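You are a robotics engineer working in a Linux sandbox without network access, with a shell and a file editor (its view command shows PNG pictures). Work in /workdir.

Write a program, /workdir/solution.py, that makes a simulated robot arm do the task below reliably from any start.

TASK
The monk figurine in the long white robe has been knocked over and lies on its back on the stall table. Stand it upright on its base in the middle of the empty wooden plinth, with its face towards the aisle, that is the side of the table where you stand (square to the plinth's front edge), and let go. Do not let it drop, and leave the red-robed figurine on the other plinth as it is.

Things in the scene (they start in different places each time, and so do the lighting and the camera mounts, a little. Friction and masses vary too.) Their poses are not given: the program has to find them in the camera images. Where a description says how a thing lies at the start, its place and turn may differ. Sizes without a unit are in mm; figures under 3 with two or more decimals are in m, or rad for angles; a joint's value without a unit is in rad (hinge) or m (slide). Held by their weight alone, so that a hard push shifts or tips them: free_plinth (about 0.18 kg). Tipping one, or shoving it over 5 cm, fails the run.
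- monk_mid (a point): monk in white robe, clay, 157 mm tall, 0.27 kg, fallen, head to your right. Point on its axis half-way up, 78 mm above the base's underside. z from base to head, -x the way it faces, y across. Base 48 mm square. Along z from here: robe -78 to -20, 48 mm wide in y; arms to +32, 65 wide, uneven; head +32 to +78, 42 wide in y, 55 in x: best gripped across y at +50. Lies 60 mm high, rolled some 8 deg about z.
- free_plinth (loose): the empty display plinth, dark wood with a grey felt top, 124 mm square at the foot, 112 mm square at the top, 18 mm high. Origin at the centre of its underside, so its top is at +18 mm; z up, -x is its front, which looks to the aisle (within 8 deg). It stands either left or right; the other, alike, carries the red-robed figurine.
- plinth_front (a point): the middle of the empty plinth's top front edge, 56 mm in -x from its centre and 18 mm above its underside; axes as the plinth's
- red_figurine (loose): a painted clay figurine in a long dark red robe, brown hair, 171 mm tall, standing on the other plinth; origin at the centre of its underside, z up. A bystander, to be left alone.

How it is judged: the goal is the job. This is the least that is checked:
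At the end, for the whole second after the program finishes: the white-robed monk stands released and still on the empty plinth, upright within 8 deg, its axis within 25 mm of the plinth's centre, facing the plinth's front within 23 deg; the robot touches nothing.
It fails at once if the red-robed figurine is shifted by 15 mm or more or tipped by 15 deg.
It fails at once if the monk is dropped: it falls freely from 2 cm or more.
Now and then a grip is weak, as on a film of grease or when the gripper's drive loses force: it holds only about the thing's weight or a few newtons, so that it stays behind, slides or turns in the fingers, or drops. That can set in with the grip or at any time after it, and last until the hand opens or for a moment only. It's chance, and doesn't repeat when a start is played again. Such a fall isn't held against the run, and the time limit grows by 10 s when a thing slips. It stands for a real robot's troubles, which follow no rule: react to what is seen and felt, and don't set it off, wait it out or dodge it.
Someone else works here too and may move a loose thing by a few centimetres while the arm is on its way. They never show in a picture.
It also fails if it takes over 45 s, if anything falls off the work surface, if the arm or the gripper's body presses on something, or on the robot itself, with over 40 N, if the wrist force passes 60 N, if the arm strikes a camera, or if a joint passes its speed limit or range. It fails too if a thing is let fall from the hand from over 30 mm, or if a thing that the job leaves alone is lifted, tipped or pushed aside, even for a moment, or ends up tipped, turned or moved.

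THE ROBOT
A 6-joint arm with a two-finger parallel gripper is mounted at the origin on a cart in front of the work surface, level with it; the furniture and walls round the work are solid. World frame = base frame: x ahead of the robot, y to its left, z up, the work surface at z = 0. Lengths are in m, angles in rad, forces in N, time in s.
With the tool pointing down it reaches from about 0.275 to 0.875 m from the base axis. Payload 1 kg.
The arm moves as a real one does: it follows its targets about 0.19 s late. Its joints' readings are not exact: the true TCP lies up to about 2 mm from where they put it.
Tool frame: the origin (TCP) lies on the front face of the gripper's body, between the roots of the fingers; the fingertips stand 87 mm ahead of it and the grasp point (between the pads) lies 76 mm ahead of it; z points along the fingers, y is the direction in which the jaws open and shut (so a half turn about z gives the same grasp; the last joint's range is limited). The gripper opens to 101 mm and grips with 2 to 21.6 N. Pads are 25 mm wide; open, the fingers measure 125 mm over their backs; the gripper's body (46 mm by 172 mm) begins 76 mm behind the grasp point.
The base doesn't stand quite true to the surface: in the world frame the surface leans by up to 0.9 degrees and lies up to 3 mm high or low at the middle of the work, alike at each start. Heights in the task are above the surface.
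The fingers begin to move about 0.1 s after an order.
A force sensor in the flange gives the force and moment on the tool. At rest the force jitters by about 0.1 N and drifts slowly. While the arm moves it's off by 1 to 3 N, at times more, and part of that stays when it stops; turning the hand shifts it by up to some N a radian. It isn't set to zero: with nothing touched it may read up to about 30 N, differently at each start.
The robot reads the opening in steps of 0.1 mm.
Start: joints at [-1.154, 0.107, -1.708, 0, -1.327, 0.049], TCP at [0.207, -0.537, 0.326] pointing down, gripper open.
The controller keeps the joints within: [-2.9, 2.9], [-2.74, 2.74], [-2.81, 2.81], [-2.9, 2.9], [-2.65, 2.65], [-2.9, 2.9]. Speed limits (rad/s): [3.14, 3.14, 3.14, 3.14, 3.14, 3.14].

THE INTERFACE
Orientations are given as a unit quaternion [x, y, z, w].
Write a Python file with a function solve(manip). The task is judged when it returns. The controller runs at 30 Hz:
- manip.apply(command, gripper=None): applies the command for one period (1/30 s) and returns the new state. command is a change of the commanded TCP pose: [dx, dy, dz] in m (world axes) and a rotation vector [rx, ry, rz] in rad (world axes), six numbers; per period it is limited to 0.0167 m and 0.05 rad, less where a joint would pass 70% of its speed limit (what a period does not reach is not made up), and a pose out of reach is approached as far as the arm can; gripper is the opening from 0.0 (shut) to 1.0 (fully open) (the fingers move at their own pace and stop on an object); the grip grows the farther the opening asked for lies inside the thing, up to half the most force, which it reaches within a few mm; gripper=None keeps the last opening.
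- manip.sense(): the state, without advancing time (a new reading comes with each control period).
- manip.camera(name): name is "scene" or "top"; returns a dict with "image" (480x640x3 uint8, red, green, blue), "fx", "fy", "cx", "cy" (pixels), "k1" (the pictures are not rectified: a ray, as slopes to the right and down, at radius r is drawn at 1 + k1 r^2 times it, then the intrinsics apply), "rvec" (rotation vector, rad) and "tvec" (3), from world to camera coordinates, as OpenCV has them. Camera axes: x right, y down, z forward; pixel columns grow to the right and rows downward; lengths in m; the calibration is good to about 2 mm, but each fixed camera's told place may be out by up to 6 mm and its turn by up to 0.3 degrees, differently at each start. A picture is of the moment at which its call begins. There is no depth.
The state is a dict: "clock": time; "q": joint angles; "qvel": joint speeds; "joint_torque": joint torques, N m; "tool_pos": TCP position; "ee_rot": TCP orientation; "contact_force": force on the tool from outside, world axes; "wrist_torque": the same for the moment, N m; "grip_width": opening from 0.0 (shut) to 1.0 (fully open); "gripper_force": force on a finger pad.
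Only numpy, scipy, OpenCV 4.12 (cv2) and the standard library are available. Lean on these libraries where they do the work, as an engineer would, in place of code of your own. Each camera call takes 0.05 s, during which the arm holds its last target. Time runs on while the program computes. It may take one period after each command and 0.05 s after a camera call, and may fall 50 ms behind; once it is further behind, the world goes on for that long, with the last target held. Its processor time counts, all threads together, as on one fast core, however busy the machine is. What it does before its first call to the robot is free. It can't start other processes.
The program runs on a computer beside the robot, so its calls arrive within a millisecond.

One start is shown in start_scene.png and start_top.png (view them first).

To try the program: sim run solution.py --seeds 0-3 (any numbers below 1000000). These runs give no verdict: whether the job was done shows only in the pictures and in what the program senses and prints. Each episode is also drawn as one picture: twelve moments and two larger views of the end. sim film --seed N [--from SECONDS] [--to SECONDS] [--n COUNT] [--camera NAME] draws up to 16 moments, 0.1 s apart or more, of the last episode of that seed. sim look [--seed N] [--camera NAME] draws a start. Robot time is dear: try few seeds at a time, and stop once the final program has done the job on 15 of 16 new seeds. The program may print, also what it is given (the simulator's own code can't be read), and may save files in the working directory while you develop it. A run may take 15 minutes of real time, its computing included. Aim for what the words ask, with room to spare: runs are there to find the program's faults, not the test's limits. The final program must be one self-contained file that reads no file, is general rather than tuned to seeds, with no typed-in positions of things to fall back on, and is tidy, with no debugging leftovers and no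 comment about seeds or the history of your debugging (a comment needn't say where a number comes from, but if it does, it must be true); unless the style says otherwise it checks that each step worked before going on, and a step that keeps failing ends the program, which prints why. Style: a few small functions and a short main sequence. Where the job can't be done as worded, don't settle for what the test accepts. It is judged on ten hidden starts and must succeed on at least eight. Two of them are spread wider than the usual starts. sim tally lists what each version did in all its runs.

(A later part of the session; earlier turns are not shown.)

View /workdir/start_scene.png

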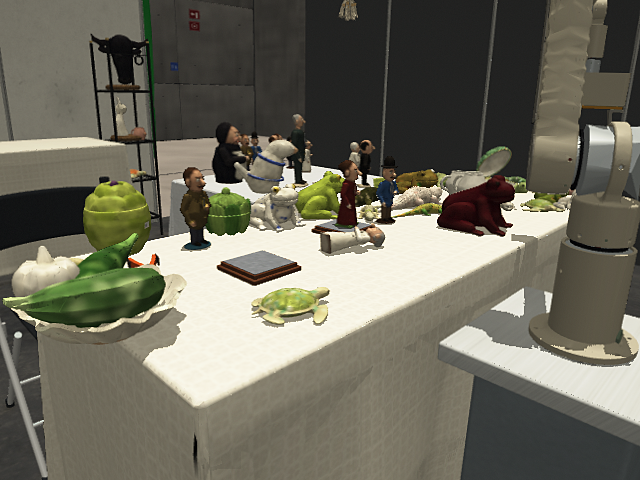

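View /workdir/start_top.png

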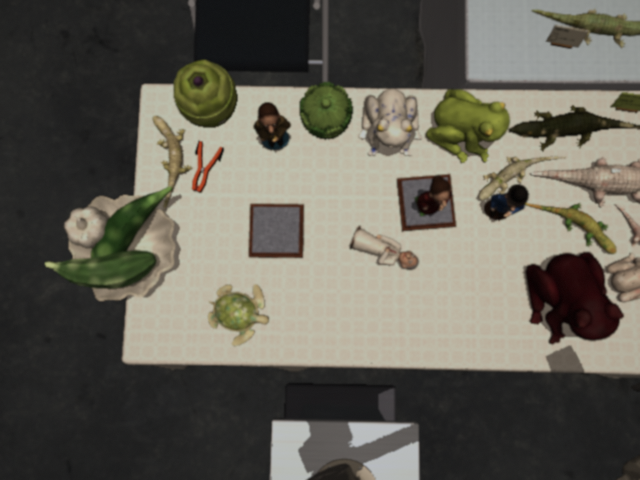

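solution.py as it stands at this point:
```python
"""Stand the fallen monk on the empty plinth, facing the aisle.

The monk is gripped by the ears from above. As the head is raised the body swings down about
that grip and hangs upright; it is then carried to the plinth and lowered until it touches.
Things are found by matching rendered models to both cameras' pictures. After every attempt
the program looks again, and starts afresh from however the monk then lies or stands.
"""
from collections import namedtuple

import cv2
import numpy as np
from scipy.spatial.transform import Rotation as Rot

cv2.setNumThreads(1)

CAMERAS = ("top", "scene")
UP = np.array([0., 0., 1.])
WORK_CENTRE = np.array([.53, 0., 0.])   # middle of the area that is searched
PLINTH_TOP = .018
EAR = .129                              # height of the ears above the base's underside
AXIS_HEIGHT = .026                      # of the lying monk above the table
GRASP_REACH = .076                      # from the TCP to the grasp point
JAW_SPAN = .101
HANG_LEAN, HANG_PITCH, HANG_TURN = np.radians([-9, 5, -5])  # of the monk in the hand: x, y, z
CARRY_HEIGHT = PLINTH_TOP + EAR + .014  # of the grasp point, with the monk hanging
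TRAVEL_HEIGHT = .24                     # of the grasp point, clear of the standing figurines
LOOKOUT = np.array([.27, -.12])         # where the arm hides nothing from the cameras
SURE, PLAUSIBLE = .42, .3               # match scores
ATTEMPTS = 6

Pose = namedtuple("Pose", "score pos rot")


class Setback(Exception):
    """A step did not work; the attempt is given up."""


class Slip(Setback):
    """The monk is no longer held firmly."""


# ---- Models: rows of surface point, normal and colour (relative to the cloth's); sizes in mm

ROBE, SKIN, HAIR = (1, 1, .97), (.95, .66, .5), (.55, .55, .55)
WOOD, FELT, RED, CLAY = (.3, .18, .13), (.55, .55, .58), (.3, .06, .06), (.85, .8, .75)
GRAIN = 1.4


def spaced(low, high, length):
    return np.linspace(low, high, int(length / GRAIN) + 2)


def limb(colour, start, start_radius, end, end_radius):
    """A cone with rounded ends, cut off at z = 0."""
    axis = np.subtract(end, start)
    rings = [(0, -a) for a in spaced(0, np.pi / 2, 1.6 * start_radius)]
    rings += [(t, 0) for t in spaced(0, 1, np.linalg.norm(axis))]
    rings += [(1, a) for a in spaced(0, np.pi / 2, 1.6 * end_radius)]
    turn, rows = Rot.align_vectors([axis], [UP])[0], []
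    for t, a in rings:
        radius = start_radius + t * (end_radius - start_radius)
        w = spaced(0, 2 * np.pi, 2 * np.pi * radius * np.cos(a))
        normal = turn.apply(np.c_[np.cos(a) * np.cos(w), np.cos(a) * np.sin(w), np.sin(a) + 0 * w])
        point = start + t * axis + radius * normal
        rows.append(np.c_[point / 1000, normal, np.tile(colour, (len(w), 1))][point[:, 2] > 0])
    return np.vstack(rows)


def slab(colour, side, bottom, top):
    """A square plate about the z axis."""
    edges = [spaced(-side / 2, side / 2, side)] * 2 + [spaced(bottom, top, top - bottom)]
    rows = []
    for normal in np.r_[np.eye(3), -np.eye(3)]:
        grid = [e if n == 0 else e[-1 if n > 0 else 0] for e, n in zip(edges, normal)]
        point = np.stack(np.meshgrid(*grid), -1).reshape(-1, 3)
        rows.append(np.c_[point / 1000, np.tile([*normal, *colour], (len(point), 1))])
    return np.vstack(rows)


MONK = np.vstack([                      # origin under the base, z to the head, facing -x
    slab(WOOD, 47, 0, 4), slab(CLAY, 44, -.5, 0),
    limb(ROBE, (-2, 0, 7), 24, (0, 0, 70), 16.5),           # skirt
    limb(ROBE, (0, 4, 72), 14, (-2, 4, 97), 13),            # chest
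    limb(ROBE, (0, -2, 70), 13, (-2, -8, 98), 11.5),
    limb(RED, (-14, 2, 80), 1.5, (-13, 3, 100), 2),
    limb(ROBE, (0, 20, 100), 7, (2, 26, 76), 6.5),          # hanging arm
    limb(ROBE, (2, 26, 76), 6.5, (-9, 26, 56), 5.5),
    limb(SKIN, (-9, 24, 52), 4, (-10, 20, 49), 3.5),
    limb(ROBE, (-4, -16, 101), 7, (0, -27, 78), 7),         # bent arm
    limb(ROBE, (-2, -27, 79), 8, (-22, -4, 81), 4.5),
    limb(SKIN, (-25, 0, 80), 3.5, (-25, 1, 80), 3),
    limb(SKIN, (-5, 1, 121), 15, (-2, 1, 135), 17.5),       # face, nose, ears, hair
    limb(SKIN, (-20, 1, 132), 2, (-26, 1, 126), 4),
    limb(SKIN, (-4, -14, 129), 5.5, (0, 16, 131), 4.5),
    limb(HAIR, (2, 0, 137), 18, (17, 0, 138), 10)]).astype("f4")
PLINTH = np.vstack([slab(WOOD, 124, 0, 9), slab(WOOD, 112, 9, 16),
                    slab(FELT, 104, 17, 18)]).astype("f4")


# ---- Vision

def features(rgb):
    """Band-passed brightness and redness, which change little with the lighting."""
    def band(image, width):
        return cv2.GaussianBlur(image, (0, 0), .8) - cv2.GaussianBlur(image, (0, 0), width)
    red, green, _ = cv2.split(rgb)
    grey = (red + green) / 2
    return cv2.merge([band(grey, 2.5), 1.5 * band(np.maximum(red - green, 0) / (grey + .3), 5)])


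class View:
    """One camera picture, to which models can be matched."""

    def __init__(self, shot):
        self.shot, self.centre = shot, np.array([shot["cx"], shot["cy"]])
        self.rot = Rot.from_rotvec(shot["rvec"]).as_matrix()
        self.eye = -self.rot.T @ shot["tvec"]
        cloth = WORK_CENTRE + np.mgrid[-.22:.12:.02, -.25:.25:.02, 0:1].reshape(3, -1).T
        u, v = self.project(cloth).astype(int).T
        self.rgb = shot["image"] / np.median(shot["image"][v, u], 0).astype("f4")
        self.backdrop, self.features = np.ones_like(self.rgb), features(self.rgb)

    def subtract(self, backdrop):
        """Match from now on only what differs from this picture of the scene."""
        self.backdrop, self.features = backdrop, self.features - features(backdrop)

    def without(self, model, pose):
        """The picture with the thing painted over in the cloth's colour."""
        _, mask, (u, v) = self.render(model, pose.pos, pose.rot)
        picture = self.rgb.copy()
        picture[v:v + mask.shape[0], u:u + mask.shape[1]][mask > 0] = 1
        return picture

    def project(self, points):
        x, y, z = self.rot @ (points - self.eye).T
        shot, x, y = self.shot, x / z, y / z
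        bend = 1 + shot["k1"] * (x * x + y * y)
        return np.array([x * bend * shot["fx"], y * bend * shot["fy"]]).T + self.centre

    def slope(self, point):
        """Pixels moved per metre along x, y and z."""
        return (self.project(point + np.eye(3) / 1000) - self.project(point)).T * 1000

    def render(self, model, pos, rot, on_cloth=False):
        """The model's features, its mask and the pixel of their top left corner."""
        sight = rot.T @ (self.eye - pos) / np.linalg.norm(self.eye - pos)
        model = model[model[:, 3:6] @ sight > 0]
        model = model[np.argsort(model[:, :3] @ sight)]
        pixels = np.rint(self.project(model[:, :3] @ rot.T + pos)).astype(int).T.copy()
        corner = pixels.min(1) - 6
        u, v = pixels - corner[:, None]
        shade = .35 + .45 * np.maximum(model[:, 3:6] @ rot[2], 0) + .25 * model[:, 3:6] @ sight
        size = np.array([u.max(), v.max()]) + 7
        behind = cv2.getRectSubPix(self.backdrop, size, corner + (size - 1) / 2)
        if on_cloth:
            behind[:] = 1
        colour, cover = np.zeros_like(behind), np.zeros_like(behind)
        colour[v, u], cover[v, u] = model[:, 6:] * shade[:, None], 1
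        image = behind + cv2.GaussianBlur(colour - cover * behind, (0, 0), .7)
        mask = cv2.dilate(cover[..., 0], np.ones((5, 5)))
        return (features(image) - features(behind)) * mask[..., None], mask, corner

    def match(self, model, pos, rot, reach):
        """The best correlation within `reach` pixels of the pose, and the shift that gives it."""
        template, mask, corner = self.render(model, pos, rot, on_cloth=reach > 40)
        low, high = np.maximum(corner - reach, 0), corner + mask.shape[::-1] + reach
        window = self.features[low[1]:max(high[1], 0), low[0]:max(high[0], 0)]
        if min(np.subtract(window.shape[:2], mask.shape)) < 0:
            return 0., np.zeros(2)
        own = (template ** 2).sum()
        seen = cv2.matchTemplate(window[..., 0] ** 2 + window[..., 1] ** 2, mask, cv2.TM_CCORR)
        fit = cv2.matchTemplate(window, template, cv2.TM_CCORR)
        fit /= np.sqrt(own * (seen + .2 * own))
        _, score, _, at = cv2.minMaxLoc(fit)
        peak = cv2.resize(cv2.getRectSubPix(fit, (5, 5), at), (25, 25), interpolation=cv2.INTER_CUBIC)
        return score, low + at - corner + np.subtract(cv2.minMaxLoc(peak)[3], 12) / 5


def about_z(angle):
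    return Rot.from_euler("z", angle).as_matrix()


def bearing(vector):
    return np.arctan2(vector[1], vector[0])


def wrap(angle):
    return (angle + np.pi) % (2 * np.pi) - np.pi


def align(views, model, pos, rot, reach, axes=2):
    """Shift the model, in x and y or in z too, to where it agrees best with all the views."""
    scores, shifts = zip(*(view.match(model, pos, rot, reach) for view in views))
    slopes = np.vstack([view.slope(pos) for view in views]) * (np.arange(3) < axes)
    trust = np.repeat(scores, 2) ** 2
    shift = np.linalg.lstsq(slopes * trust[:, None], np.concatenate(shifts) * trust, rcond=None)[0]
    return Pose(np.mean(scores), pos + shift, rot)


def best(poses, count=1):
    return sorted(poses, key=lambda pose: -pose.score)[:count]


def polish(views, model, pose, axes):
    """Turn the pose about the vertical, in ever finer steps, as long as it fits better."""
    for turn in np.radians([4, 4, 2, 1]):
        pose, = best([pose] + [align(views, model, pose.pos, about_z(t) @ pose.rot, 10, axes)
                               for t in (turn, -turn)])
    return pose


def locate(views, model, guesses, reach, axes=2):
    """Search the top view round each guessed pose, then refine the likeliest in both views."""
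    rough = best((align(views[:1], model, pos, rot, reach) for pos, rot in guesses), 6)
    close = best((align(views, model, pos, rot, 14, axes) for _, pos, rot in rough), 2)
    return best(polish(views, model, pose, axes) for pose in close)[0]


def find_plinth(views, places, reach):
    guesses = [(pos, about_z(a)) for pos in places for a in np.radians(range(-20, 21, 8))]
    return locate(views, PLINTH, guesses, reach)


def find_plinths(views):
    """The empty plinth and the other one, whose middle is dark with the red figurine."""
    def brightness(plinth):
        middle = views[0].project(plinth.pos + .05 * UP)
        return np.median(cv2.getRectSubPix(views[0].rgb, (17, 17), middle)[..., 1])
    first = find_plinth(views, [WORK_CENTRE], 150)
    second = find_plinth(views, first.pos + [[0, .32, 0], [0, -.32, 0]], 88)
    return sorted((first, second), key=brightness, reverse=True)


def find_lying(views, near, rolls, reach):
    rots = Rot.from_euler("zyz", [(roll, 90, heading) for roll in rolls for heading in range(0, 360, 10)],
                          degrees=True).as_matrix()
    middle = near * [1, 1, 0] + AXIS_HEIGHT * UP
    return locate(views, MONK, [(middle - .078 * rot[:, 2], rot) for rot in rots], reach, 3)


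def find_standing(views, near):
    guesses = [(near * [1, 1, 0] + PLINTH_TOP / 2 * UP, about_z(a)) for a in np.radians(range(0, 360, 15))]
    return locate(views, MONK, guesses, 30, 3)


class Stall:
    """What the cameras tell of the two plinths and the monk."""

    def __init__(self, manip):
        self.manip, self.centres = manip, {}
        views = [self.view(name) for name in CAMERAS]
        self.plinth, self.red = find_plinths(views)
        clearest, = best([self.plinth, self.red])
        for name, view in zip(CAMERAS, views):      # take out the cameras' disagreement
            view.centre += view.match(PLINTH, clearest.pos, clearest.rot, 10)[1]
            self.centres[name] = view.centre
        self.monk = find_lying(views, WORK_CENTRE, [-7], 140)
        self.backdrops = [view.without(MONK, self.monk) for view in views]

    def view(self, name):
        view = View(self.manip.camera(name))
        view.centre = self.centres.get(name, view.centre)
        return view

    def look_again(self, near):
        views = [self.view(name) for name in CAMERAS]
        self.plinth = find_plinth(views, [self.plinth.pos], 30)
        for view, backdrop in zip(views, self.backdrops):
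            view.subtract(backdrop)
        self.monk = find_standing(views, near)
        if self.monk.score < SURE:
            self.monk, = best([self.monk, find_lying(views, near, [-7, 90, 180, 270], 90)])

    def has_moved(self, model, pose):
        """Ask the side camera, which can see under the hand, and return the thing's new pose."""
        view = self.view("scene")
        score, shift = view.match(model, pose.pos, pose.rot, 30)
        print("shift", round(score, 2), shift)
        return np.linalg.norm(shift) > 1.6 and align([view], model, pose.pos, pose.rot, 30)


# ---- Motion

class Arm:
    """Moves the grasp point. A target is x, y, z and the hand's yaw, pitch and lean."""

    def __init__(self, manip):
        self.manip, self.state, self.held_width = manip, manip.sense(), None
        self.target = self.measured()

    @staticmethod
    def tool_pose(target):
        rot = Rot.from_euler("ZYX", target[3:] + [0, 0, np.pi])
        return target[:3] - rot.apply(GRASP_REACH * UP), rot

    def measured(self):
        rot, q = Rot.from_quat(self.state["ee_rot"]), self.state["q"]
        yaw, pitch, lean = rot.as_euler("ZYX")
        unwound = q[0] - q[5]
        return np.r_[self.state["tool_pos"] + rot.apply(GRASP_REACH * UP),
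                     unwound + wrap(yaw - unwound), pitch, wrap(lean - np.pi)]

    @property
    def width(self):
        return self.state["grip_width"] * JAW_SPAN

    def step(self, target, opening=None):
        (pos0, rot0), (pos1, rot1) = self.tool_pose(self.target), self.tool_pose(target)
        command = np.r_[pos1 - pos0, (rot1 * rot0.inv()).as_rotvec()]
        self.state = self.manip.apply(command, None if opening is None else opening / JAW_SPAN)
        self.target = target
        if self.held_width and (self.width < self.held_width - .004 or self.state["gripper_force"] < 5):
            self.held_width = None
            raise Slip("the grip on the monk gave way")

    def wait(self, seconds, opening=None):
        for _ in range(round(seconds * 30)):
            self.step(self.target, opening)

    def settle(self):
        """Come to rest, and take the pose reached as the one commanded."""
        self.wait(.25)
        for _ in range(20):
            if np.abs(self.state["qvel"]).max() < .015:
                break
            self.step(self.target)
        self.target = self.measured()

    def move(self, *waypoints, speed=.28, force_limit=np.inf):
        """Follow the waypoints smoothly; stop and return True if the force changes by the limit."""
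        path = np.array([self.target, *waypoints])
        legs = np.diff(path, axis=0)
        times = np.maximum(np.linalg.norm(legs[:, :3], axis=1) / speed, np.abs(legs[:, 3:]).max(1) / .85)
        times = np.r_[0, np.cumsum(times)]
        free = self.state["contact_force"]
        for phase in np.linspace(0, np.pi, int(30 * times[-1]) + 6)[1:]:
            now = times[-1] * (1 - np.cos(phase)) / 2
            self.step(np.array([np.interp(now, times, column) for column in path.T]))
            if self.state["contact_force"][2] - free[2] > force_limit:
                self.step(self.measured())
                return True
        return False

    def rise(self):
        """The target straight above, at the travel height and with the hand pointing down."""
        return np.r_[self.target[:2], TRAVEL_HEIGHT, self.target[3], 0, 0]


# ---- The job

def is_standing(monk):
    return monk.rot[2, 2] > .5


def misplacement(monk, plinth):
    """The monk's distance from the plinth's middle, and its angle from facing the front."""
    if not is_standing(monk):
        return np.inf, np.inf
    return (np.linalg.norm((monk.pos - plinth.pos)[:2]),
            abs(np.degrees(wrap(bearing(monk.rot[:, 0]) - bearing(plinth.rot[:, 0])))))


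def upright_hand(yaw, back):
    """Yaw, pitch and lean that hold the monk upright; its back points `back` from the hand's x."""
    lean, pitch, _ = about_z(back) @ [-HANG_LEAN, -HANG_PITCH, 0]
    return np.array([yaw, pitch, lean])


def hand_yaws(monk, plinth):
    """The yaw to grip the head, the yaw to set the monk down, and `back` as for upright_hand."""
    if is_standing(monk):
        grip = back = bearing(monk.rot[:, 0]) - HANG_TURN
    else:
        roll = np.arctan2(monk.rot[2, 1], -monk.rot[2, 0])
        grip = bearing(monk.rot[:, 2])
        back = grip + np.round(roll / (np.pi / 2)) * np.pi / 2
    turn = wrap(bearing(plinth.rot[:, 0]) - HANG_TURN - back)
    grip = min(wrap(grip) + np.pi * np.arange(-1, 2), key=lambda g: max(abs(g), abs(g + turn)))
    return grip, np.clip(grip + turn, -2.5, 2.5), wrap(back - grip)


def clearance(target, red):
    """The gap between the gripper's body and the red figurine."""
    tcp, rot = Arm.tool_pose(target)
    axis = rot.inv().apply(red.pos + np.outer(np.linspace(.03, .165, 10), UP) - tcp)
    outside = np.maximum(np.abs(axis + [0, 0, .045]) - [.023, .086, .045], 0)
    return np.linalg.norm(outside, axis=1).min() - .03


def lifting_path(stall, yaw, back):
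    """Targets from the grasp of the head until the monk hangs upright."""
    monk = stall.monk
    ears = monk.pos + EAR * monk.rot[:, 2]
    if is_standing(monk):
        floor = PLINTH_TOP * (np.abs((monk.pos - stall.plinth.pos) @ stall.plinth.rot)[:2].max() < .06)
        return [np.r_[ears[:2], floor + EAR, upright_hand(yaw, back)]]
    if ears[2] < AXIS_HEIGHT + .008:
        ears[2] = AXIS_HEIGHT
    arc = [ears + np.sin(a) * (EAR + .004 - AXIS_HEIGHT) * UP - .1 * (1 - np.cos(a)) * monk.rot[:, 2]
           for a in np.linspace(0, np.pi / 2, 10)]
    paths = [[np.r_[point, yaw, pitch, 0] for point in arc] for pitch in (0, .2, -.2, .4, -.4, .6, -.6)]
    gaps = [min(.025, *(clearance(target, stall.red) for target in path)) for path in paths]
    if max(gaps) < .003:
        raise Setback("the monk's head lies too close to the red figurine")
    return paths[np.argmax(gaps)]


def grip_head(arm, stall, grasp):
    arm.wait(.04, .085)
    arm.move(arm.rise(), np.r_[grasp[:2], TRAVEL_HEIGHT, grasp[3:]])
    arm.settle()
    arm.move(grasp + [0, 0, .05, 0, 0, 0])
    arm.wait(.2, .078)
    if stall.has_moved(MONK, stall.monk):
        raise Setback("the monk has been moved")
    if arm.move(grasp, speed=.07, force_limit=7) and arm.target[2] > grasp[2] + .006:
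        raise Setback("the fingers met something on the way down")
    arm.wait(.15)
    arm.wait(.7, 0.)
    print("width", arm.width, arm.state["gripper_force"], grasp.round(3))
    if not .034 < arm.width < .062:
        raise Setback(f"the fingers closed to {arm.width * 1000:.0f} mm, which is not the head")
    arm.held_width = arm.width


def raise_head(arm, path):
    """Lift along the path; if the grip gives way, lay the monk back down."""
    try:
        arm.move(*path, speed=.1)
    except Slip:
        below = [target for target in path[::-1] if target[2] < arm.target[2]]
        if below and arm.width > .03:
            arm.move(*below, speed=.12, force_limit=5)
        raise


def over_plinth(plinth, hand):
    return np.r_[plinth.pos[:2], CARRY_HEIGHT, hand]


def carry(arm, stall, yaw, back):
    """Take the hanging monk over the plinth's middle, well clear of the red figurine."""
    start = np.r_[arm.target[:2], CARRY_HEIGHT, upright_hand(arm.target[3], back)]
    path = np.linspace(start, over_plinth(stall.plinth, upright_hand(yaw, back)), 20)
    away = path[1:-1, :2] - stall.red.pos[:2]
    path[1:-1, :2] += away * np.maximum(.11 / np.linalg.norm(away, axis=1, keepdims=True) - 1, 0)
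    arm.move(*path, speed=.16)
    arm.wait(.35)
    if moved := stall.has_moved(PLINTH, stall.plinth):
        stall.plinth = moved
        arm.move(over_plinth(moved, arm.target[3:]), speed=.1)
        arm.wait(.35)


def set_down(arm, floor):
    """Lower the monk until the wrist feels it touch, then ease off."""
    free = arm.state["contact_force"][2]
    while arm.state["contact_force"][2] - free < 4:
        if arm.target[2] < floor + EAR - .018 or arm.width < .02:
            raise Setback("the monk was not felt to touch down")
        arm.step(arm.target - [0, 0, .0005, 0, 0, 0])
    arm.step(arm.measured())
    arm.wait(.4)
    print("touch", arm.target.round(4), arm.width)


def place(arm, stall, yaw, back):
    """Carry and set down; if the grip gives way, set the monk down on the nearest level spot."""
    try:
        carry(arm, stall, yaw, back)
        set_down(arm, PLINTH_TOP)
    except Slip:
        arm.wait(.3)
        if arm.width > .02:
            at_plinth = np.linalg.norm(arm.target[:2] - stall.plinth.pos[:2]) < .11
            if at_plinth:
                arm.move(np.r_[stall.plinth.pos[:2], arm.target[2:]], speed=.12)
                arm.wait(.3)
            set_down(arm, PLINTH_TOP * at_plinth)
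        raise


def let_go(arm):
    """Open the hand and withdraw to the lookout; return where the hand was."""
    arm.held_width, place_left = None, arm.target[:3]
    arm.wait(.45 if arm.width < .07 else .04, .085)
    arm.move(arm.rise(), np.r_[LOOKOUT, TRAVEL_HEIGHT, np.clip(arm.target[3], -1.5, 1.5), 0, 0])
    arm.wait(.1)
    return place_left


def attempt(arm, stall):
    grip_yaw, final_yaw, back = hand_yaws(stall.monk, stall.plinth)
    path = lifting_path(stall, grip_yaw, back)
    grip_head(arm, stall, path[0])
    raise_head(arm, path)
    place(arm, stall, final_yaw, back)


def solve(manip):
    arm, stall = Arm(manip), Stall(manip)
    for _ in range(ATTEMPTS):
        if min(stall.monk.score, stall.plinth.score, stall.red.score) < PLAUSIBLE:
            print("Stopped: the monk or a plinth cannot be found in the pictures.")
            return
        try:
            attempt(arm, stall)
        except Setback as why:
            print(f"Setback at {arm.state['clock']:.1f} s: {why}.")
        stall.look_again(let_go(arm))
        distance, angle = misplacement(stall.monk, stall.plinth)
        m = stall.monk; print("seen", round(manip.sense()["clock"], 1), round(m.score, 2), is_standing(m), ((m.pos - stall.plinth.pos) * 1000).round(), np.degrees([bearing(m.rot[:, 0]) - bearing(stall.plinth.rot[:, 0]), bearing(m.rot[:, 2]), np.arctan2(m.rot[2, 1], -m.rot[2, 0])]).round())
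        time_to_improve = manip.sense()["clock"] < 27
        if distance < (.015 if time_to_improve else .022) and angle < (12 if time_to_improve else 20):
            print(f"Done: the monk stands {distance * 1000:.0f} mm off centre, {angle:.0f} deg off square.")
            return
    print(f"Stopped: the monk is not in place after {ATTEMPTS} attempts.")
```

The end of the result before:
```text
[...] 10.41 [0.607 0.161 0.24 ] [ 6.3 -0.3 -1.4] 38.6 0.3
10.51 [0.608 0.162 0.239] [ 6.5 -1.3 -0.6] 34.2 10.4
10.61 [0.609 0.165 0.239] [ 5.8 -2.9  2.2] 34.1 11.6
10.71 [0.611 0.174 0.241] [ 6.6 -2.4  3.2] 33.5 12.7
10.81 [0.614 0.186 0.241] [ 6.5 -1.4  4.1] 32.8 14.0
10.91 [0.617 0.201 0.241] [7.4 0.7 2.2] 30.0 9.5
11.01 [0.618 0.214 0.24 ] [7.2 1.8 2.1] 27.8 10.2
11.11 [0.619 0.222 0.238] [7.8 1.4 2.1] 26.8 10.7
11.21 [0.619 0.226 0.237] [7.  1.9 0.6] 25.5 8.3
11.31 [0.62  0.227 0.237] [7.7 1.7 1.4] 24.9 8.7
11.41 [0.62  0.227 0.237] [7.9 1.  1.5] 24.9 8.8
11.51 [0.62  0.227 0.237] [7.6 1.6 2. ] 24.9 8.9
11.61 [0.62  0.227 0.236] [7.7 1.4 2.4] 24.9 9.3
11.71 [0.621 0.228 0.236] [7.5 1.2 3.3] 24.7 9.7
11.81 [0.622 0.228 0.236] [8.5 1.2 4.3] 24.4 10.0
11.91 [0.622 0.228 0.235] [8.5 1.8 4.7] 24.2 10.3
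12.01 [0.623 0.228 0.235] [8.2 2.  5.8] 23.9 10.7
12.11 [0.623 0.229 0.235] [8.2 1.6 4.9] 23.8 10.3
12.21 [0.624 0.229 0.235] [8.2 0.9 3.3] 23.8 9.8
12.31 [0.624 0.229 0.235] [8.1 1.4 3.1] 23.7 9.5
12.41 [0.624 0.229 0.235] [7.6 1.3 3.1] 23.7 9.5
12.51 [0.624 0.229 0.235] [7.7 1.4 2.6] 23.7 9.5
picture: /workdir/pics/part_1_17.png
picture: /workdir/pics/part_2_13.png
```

```bash
cd /workdir; cat > solution.py <<'E'
"""Stand the fallen monk on the empty plinth, facing the aisle.

The monk is gripped by the ears from above. As the head is raised the body swings down about
that grip and hangs upright; it is then carried to the plinth and lowered until it touches.
Things are found by matching rendered models to both cameras' pictures. After every attempt
the program looks again, and starts afresh from however the monk then lies or stands.
"""
from collections import namedtuple

import cv2
import numpy as np
from scipy.spatial.transform import Rotation as Rot

cv2.setNumThreads(1)

CAMERAS = ("top", "scene")
UP = np.array([0., 0., 1.])
WORK_CENTRE = np.array([.53, 0., 0.])   # middle of the area that is searched
SURE, PLAUSIBLE = .42, .3               # match scores

PLINTH_TOP = .018
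EAR = .129                              # from the base's underside to the ears
AXIS_HEIGHT = .026                      # of the lying monk above the table
ON_BACK = -7                            # its roll when it lies on its back, deg
HANG_LEAN, HANG_PITCH, HANG_TURN = np.radians([-9, 5, -5])  # monk in the hand, about x, y, z
HEAD_WIDTHS = (.035, .062)              # openings at which the fingers can be on the head

GRASP_REACH = .076                      # from the TCP to the grasp point
JAW_SPAN, JAW_OPEN = .101, .08
CARRY_HEIGHT = PLINTH_TOP + EAR + .014  # of the grasp point, with the monk hanging
TRAVEL_HEIGHT = .24                     # of the grasp point, clear of the standing figurines
LOOKOUT = np.array([.27, -.12])         # where the arm does not hide the work from the cameras
ATTEMPTS = 5

Pose = namedtuple("Pose", "score pos rot")


class Setback(Exception):
    """A step did not work; the attempt is given up."""


class Slip(Setback):
    """The monk is no longer held firmly."""


def about_z(angle):
    return Rot.from_euler("z", angle).as_matrix()


def bearing(vector):
    return np.arctan2(vector[1], vector[0])


def wrap(angle):
    return (angle + np.pi) % (2 * np.pi) - np.pi


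E
python3 - <<'E'
old=open('dev.py').read()
s=open('solution.py').read()+old[old.index('# ---- Models'):old.index('# ---- Vision')].rstrip()+'\n\n\n'
s+='''# ---- Vision

def features(rgb):
    """Band-passed brightness and redness, which change little with the lighting."""
    def band(image, width):
        return cv2.GaussianBlur(image, (0, 0), .8) - cv2.GaussianBlur(image, (0, 0), width)
    red, green, _ = cv2.split(rgb)
    grey = (red + green) / 2
    return cv2.merge([band(grey, 2.5), 1.5 * band(np.maximum(red - green, 0) / (grey + .3), 5)])


def cut(image, corner, size):
    return cv2.getRectSubPix(image, size, corner + np.subtract(size, 1) / 2)


def correlate(image, template, mask, corner, reach):
    """The masked template's best score within `reach` pixels of its place, and the shift."""
    low, high = np.maximum(corner - reach, 0), np.maximum(corner + mask.shape[::-1] + reach, 0)
    window, template = image[low[1]:high[1], low[0]:high[0]], template * mask[..., None]
    if min(np.subtract(window.shape[:2], mask.shape)) < 0:
        return 0., np.zeros(2)
    own = (template ** 2).sum()
    seen = cv2.matchTemplate(window[..., 0] ** 2 + window[..., 1] ** 2, mask, cv2.TM_CCORR)
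    fit = cv2.matchTemplate(window, template, cv2.TM_CCORR) / np.sqrt(own * (seen + .2 * own))
    _, score, _, at = cv2.minMaxLoc(fit)
    peak = cv2.resize(cv2.getRectSubPix(fit, (5, 5), at), (25, 25), interpolation=cv2.INTER_CUBIC)
    return score, low + at - corner + np.subtract(cv2.minMaxLoc(peak)[3], 12) / 5


'''
v=old[old.index('class View'):old.index('    def render')]
s+=v+'''    def render(self, model, pos, rot, on_cloth=False):
        """The model's features, its mask and the pixel of their top left corner."""
        sight = rot.T @ (self.eye - pos) / np.linalg.norm(self.eye - pos)
        model = model[model[:, 3:6] @ sight > 0]
        model = model[np.argsort(model[:, :3] @ sight)]
        pixels = np.rint(self.project(model[:, :3] @ rot.T + pos)).astype(int).T.copy()
        corner = pixels.min(1) - 6
        u, v = pixels - corner[:, None]
        behind = cut(self.backdrop, corner, (u.max() + 7, v.max() + 7))
        if on_cloth:
            behind[:] = 1
        shade = .35 + .45 * np.maximum(model[:, 3:6] @ rot[2], 0) + .25 * model[:, 3:6] @ sight
        colour, cover = np.zeros_like(behind), np.zeros_like(behind)
        colour[v, u], cover[v, u] = model[:, 6:] * shade[:, None], 1
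        image = behind + cv2.GaussianBlur(colour - cover * behind, (0, 0), .7)
        return features(image) - features(behind), cv2.dilate(cover[..., 0], np.ones((5, 5))), corner

    def match(self, model, pos, rot, reach):
        """Score and pixel shift. In a wide search, what lies behind the thing is not known."""
        return correlate(self.features, *self.render(model, pos, rot, reach > 40), reach)


'''
s+=old[old.index('def align('):old.index('class Stall')].replace("in ever finer steps, as long as it fits better","in ever finer steps, wherever it then fits better")
s+='''class Stall:
    """What the cameras tell of the two plinths and the monk."""

    def __init__(self, manip):
        self.manip, self.centres = manip, {}
        self.views = [self.view(name) for name in CAMERAS]
        self.plinth, self.red = find_plinths(self.views)
        clearest, = best([self.plinth, self.red])
        for name, view in zip(CAMERAS, self.views):     # take out the cameras' disagreement
            view.centre += view.match(PLINTH, clearest.pos, clearest.rot, 10)[1]
            self.centres[name] = view.centre
        self.monk = find_lying(self.views, WORK_CENTRE, [ON_BACK], 140)
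        self.backdrops = [view.without(MONK, self.monk) for view in self.views]

    def view(self, name):
        view = View(self.manip.camera(name))
        view.centre = self.centres.get(name, view.centre)
        return view

    def look_again(self, near):
        self.views = [self.view(name) for name in CAMERAS]
        self.plinth = find_plinth(self.views, [self.plinth.pos], 30)
        for view, backdrop in zip(self.views, self.backdrops):
            view.subtract(backdrop)
        self.monk = find_standing(self.views, near)
        if self.monk.score < SURE:
            self.monk, = best([self.monk, find_lying(self.views, near, [ON_BACK, 90, 180, 270], 90)])

    def displacement(self, model, pose):
        """How far a thing has moved since the last look, by the camera that sees under the hand."""
        before, now = self.views[1], self.view("scene")
        _, mask, corner = before.render(model, pose.pos, pose.rot)
        template = features(cut(before.rgb, corner, mask.shape[::-1]))
        score, shift = correlate(now.features, template, cv2.erode(mask, np.ones((3, 3))), corner, 35)
        print("shift", round(score, 2), shift)  # DEV
        return np.r_[np.linalg.solve(now.slope(pose.pos)[:, :2], shift), 0]

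    def back_in_hand(self, target):
        """The quarter turn, from the hand's x axis, to which the hanging monk's back points."""
        view = self.view("scene")
        view.subtract(self.backdrops[1])
        hang = Rot.from_euler("xyz", [HANG_LEAN, HANG_PITCH, HANG_TURN]).as_matrix()

        def score(back):
            rot = about_z(target[3] + back) @ hang
            return view.match(MONK, target[:3] - EAR * rot[:, 2], rot, 10)[0]
        print("back", [round(score(b), 2) for b in np.arange(4) * np.pi / 2])  # DEV
        return max(np.arange(4) * np.pi / 2, key=score)


# ---- Motion

class Arm:
    """Moves the grasp point. A target is x, y, z and the hand's yaw, pitch and lean."""

    def __init__(self, manip):
        self.manip, self.state, self.holding = manip, manip.sense(), False
        self.target = self.measured()

    @staticmethod
    def tool_pose(target):
        rot = Rot.from_euler("ZYX", target[3:] + [0, 0, np.pi])
        return target[:3] - rot.apply(GRASP_REACH * UP), rot

    def measured(self):
        rot, q = Rot.from_quat(self.state["ee_rot"]), self.state["q"]
        yaw, pitch, lean = rot.as_euler("ZYX")
        wound = q[0] - q[5]
        return np.r_[self.state["tool_pos"] + rot.apply(GRASP_REACH * UP),
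                     wound + wrap(yaw - wound), pitch, wrap(lean - np.pi)]

    @property
    def width(self):
        return self.state["grip_width"] * JAW_SPAN

    def is_empty(self):
        return self.width < .02

    def push_test(self, newtons):
        """A test of whether the hand is pushed up by this much more than it is now."""
        limit = self.state["contact_force"][2] + newtons
        return lambda: self.state["contact_force"][2] > limit

    def step(self, target, opening=None):
        (pos0, rot0), (pos1, rot1) = self.tool_pose(self.target), self.tool_pose(target)
        command = np.r_[pos1 - pos0, (rot1 * rot0.inv()).as_rotvec()]
        self.state = self.manip.apply(command, None if opening is None else opening / JAW_SPAN)
        self.target = target
        if self.holding and (self.width < HEAD_WIDTHS[0] or self.state["gripper_force"] < 5):
            self.holding = False
            self.halt()
            raise Slip("the grip on the monk gave way")

    def wait(self, seconds, opening=None):
        for _ in range(round(seconds * 30)):
            self.step(self.target, opening)

    def halt(self):
        """Take the command back to where the lagging arm is, and rest there."""
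        for target in np.linspace(self.target, self.measured(), 4)[1:]:
            self.step(target)
        self.wait(.3)

    def settle(self):
        """Come to rest, and take the pose reached as the one commanded."""
        self.wait(.25)
        for _ in range(20):
            if np.abs(self.state["qvel"]).max() < .015:
                break
            self.step(self.target)
        self.target = self.measured()

    def move(self, *waypoints, speed=.28, until=lambda: False):
        """Follow the waypoints smoothly; halt and return True if `until` comes true."""
        path = np.array([self.target, *waypoints])
        legs = np.diff(path, axis=0)
        times = np.maximum(np.linalg.norm(legs[:, :3], axis=1) / speed, np.abs(legs[:, 3:]).max(1) / .85)
        times = np.r_[0, np.cumsum(times)]
        for phase in np.linspace(0, np.pi, int(30 * times[-1]) + 6)[1:]:
            now = times[-1] * (1 - np.cos(phase)) / 2
            self.step(np.array([np.interp(now, times, column) for column in path.T]))
            if until():
                self.halt()
                return True
        return False


def above(target, height):
    return np.r_[target[:2], height, target[3:]]


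# ---- Planning

def is_standing(monk):
    return monk.rot[2, 2] > .5


def misplacement(monk, plinth):
    """The monk's distance from the plinth's middle, and its angle from facing the front."""
    if not is_standing(monk):
        return np.inf, np.inf
    return (np.linalg.norm((monk.pos - plinth.pos)[:2]),
            abs(np.degrees(wrap(bearing(monk.rot[:, 0]) - bearing(plinth.rot[:, 0])))))


def upright_hand(yaw, back):
    """Yaw, pitch and lean that hold the monk upright; its back points `back` from the hand's x."""
    lean, pitch, _ = about_z(back) @ [-HANG_LEAN, -HANG_PITCH, 0]
    return np.array([yaw, pitch, lean])


def final_yaw(yaw, back, plinth):
    return yaw + wrap(bearing(plinth.rot[:, 0]) - HANG_TURN - yaw - back)


def choose_grip(monk, plinth):
    """The hand's yaw for the grip, and `back`: of the two half turns, the one that winds up least."""
    if is_standing(monk):
        yaw, back = bearing(monk.rot[:, 0]) - HANG_TURN, 0
    else:
        roll = np.arctan2(monk.rot[2, 1], -monk.rot[2, 0])
        yaw, back = bearing(monk.rot[:, 2]), np.round(roll / (np.pi / 2)) * np.pi / 2
    return min(((wrap(yaw + half), wrap(back - half)) for half in (0, np.pi)),
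               key=lambda grip: max(abs(grip[0]), abs(final_yaw(*grip, plinth))))


def clearance(target, red):
    """The gap between the gripper's body and the red figurine."""
    tcp, rot = Arm.tool_pose(target)
    axis = rot.inv().apply(red.pos + np.outer(np.linspace(.03, .165, 10), UP) - tcp)
    outside = np.maximum(np.abs(axis + [0, 0, .045]) - [.023, .086, .045], 0)
    return np.linalg.norm(outside, axis=1).min() - .03


def lifting_path(stall, yaw, back):
    """Targets from the grasp of the head until the monk is upright.

    The head of a lying monk goes up along an arc, so that its base stays on the table. The hand
    is pitched about the ears as far as it takes to keep clear of the red figurine.
    """
    monk, plinth = stall.monk, stall.plinth
    ears = monk.pos + EAR * monk.rot[:, 2]
    if is_standing(monk):
        on_plinth = np.abs((monk.pos - plinth.pos) @ plinth.rot)[:2].max() < .06
        return [np.r_[ears[:2], EAR + PLINTH_TOP * on_plinth, upright_hand(yaw, back)]]
    if ears[2] < AXIS_HEIGHT + .008:
        ears[2] = AXIS_HEIGHT
    arc = [ears + (EAR + .004 - AXIS_HEIGHT) * np.sin(a) * UP - .1 * (1 - np.cos(a)) * monk.rot[:, 2]
           for a in np.linspace(0, np.pi / 2, 10)]
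    paths = [[np.r_[point, yaw, pitch, 0] for point in arc] for pitch in (0, .2, -.2, .4, -.4, .6, -.6)]
    gaps = [min(.02, *(clearance(target, stall.red) for target in path)) for path in paths]
    print("gaps", np.round(gaps, 3))  # DEV
    if max(gaps) < .003:
        raise Setback("the monk's head lies too close to the red figurine")
    return paths[np.argmax(gaps)]


def carrying_path(start, stall, back):
    """Targets that take the hanging monk over the plinth's middle, round the red figurine."""
    yaw = np.clip(final_yaw(start[3], back, stall.plinth), -2.5, 2.5)
    path = np.linspace(np.r_[start[:2], CARRY_HEIGHT, upright_hand(start[3], back)],
                       np.r_[stall.plinth.pos[:2], CARRY_HEIGHT, upright_hand(yaw, back)], 20)
    away = path[1:-1, :2] - stall.red.pos[:2]
    path[1:-1, :2] += away * np.maximum(.11 / np.linalg.norm(away, axis=1, keepdims=True) - 1, 0)
    return path


# ---- The job

def grip_head(arm, stall, grasp):
    arm.step(arm.target, JAW_OPEN)
    arm.move(above(grasp, TRAVEL_HEIGHT))
    arm.settle()
    arm.move(above(grasp, grasp[2] + .05))
    arm.wait(.2)
    if np.linalg.norm(stall.displacement(MONK, stall.monk)) > .006:
        raise Setback("the monk has been moved")
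    if arm.move(grasp, speed=.07, until=arm.push_test(7)) and arm.target[2] > grasp[2] + .006:
        raise Setback("the fingers met something on the way down")
    arm.wait(.15)
    arm.wait(.6, 0.)
    print("width", arm.width, arm.state["gripper_force"], grasp.round(3))  # DEV
    if not HEAD_WIDTHS[0] < arm.width < HEAD_WIDTHS[1]:
        raise Setback(f"the fingers closed to {arm.width * 1000:.0f} mm, which is not the head")
    arm.holding = True


def raise_head(arm, path):
    """Lift along the path; if the grip gives way, lay what is still held back down."""
    try:
        arm.move(*path, speed=.1)
    except Slip:
        below = [target for target in path[::-1] if target[2] < arm.target[2]]
        if below and not arm.is_empty():
            pushed = arm.push_test(5)
            arm.move(*below, speed=.1, until=lambda: pushed() or arm.width < .03)
        raise


def set_down(arm, floor):
    """Lower the monk until the wrist feels it touch, then ease off."""
    touched = arm.push_test(4)
    while not touched():
        if arm.target[2] < floor + EAR - .018 or arm.is_empty():
            raise Setback("the monk was not felt to touch down")
        arm.step(arm.target - [0, 0, .0005, 0, 0, 0])
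    arm.halt()
    print("touch", arm.target.round(4), arm.width)  # DEV


def place(arm, stall, back):
    """Carry the monk to the plinth and set it down; if the grip gives way, set it down at once."""
    try:
        arm.move(*carrying_path(arm.target, stall, back), speed=.16)
        arm.wait(.35)
        moved = stall.displacement(PLINTH, stall.plinth)
        if np.linalg.norm(moved) > .008:
            arm.move(arm.target + np.r_[moved, 0, 0, 0], speed=.1)
            arm.wait(.35)
        set_down(arm, PLINTH_TOP)
    except Slip:
        near_plinth = np.linalg.norm(arm.target[:2] - stall.plinth.pos[:2]) < .11
        if near_plinth and arm.width > HEAD_WIDTHS[0] + .002:   # still by the ears: avoid the edge
            arm.move(np.r_[stall.plinth.pos[:2], arm.target[2:]], speed=.1, until=lambda: arm.width < .035)
            arm.wait(.3)
        if not arm.is_empty():
            set_down(arm, 0)
        raise


def let_go(arm):
    """Open the hand and withdraw to the lookout; return where the hand was."""
    arm.holding, left_at = False, arm.target
    if arm.width < JAW_OPEN - .005:
        arm.wait(.45, JAW_OPEN)
    arm.move(above(left_at, TRAVEL_HEIGHT), np.r_[LOOKOUT, TRAVEL_HEIGHT, np.clip(left_at[3], -1.5, 1.5), 0, 0])
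    arm.wait(.1)
    return left_at[:3]


def attempt(arm, stall):
    yaw, back = choose_grip(stall.monk, stall.plinth)
    path = lifting_path(stall, yaw, back)
    grip_head(arm, stall, path[0])
    raise_head(arm, path)
    if abs(np.sin(back)) > .5:          # it lay on its side, and may have rolled in the fingers
        arm.move(np.r_[arm.target[:2], CARRY_HEIGHT, yaw, 0, 0], speed=.1)
        arm.wait(.2)
        back = stall.back_in_hand(arm.target)
    place(arm, stall, back)


def solve(manip):
    arm, stall = Arm(manip), Stall(manip)
    for _ in range(ATTEMPTS):
        if min(stall.monk.score, stall.plinth.score, stall.red.score) < PLAUSIBLE:
            print("Stopped: the monk or a plinth cannot be found in the pictures.")
            return
        try:
            attempt(arm, stall)
        except Setback as why:
            print(f"Setback at {arm.state['clock']:.1f} s: {why}.")
        stall.look_again(let_go(arm))
        distance, angle = misplacement(stall.monk, stall.plinth)
        m = stall.monk; print("seen", round(manip.sense()["clock"], 1), round(m.score, 2), is_standing(m), ((m.pos - stall.plinth.pos) * 1000).round(), np.degrees([bearing(m.rot[:, 0]) - bearing(stall.plinth.rot[:, 0]), bearing(m.rot[:, 2]), np.arctan2(m.rot[2, 1], -m.rot[2, 0])]).round())  # DEV
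        time_to_improve = manip.sense()["clock"] < 27
        if distance < (.015 if time_to_improve else .022) and angle < (12 if time_to_improve else 20):
            print(f"Done: the monk stands {distance * 1000:.0f} mm off centre, {angle:.0f} deg off square.")
            return
    print(f"Stopped: the monk is not in place after {ATTEMPTS} attempts.")
'''
open('solution.py','w').write(s)
E
cat > t6.py <<'E'
from solution import *; import pickle,sys,glob
np.set_printoptions(precision=1,suppress=True)
for f in sorted(glob.glob('runs/[abc]_*.pkl')):
    L,I=pickle.load(open(f,'rb'))
    class M:
        q=[I[0][2],I[1][2],I[2][2]]
        def camera(s,n): return s.q.pop(0)
    m=M(); st=Stall(m); print(f,end=' '); print('   ',st.displacement(MONK,st.monk)*1000)
    if f[5]=='a' and len(I)>=7 and f!='runs/a_12.pkl':
        m.q=[I[-4][2]]; print('   plinth',st.displacement(PLINTH,st.plinth)*1000)
E
OMP_NUM_THREADS=1 python3 t6.py | paste -sd' ' | sed 's/runs/\nruns/g'
```

```text

runs/a_1.pkl shift 0.79 [0. 0.]     [-0.  0.  0.] shift 0.78 [-0.2  0. ]    plinth [0.3 0.3 0. ] 
runs/a_10.pkl shift 0.71 [0.2 0. ]     [-0.3 -0.3  0. ] shift 0.76 [0. 0.]    plinth [-0.  0.  0.] 
runs/a_11.pkl shift 0.91 [0. 0.]     [-0.  0.  0.] shift 0.84 [0.2 0. ]    plinth [-0.3 -0.4  0. ] 
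runs/a_12.pkl shift 0.76 [0. 0.]     [-0.  0.  0.] 
runs/a_2.pkl shift 0.76 [-2.6 -3.2]     [15.2 -7.8  0. ] 
runs/a_3.pkl shift 0.57 [-3.4  3.6]     [-14.   21.4   0. ] 
runs/a_4.pkl shift 0.72 [-0.2  0. ]     [0.3 0.3 0. ] shift 0.74 [0. 0.]    plinth [-0.  0.  0.] 
runs/a_5.pkl shift 0.76 [0. 0.]     [-0.  0.  0.] shift 0.82 [0. 0.]    plinth [-0.  0.  0.] 
runs/a_6.pkl shift 0.87 [0.  0.2]     [-1.   0.9  0. ] shift 0.76 [-0.2  0. ]    plinth [0.3 0.3 0. ] 
runs/a_7.pkl shift 0.71 [0. 0.]     [-0.  0.  0.] shift 0.75 [-0.2  0.2]    plinth [-0.8  1.8  0. ] 
runs/a_8.pkl shift 0.68 [-7.6  0.6]     [ 7.4 13.6  0. ] 
runs/a_9.pkl shift 0.77 [11.   0.6]     [-17.9 -11.6   0. ] 
runs/b_1.pkl shift 0.79 [0. 0.]     [-0.  0.  0.] 
runs/b_11.pkl shift 0.91 [0. 0.]     [-0.  0.  0.] 
runs/b_12.pkl shift 0.76 [ 0.  -0.2]     [ 1. -1.  0.] 
runs/b_2.pkl shift 0.76 [-2.6 -3.2]     [15.2 -7.8  0. ] 
runs/b_6.pkl shift 0.85 [0.  0.2]     [-1.   0.9  0. ] 
runs/c_13.pkl shift 0.44 [15.6 -0.8]     [-16.7 -24.6   0. ] 
runs/c_14.pkl shift 0.46 [0.  0.2]     [-0.8  0.8  0. ] 
runs/c_15.pkl shift 0.75 [0. 0.]     [-0.  0.  0.] 
runs/c_16.pkl shift 0.66 [-5.6 -2.6]     [17.3 -1.7  0. ] 
runs/c_17.pkl shift 0.78 [0.2 0.2]     [-1.4  0.7  0. ]
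```

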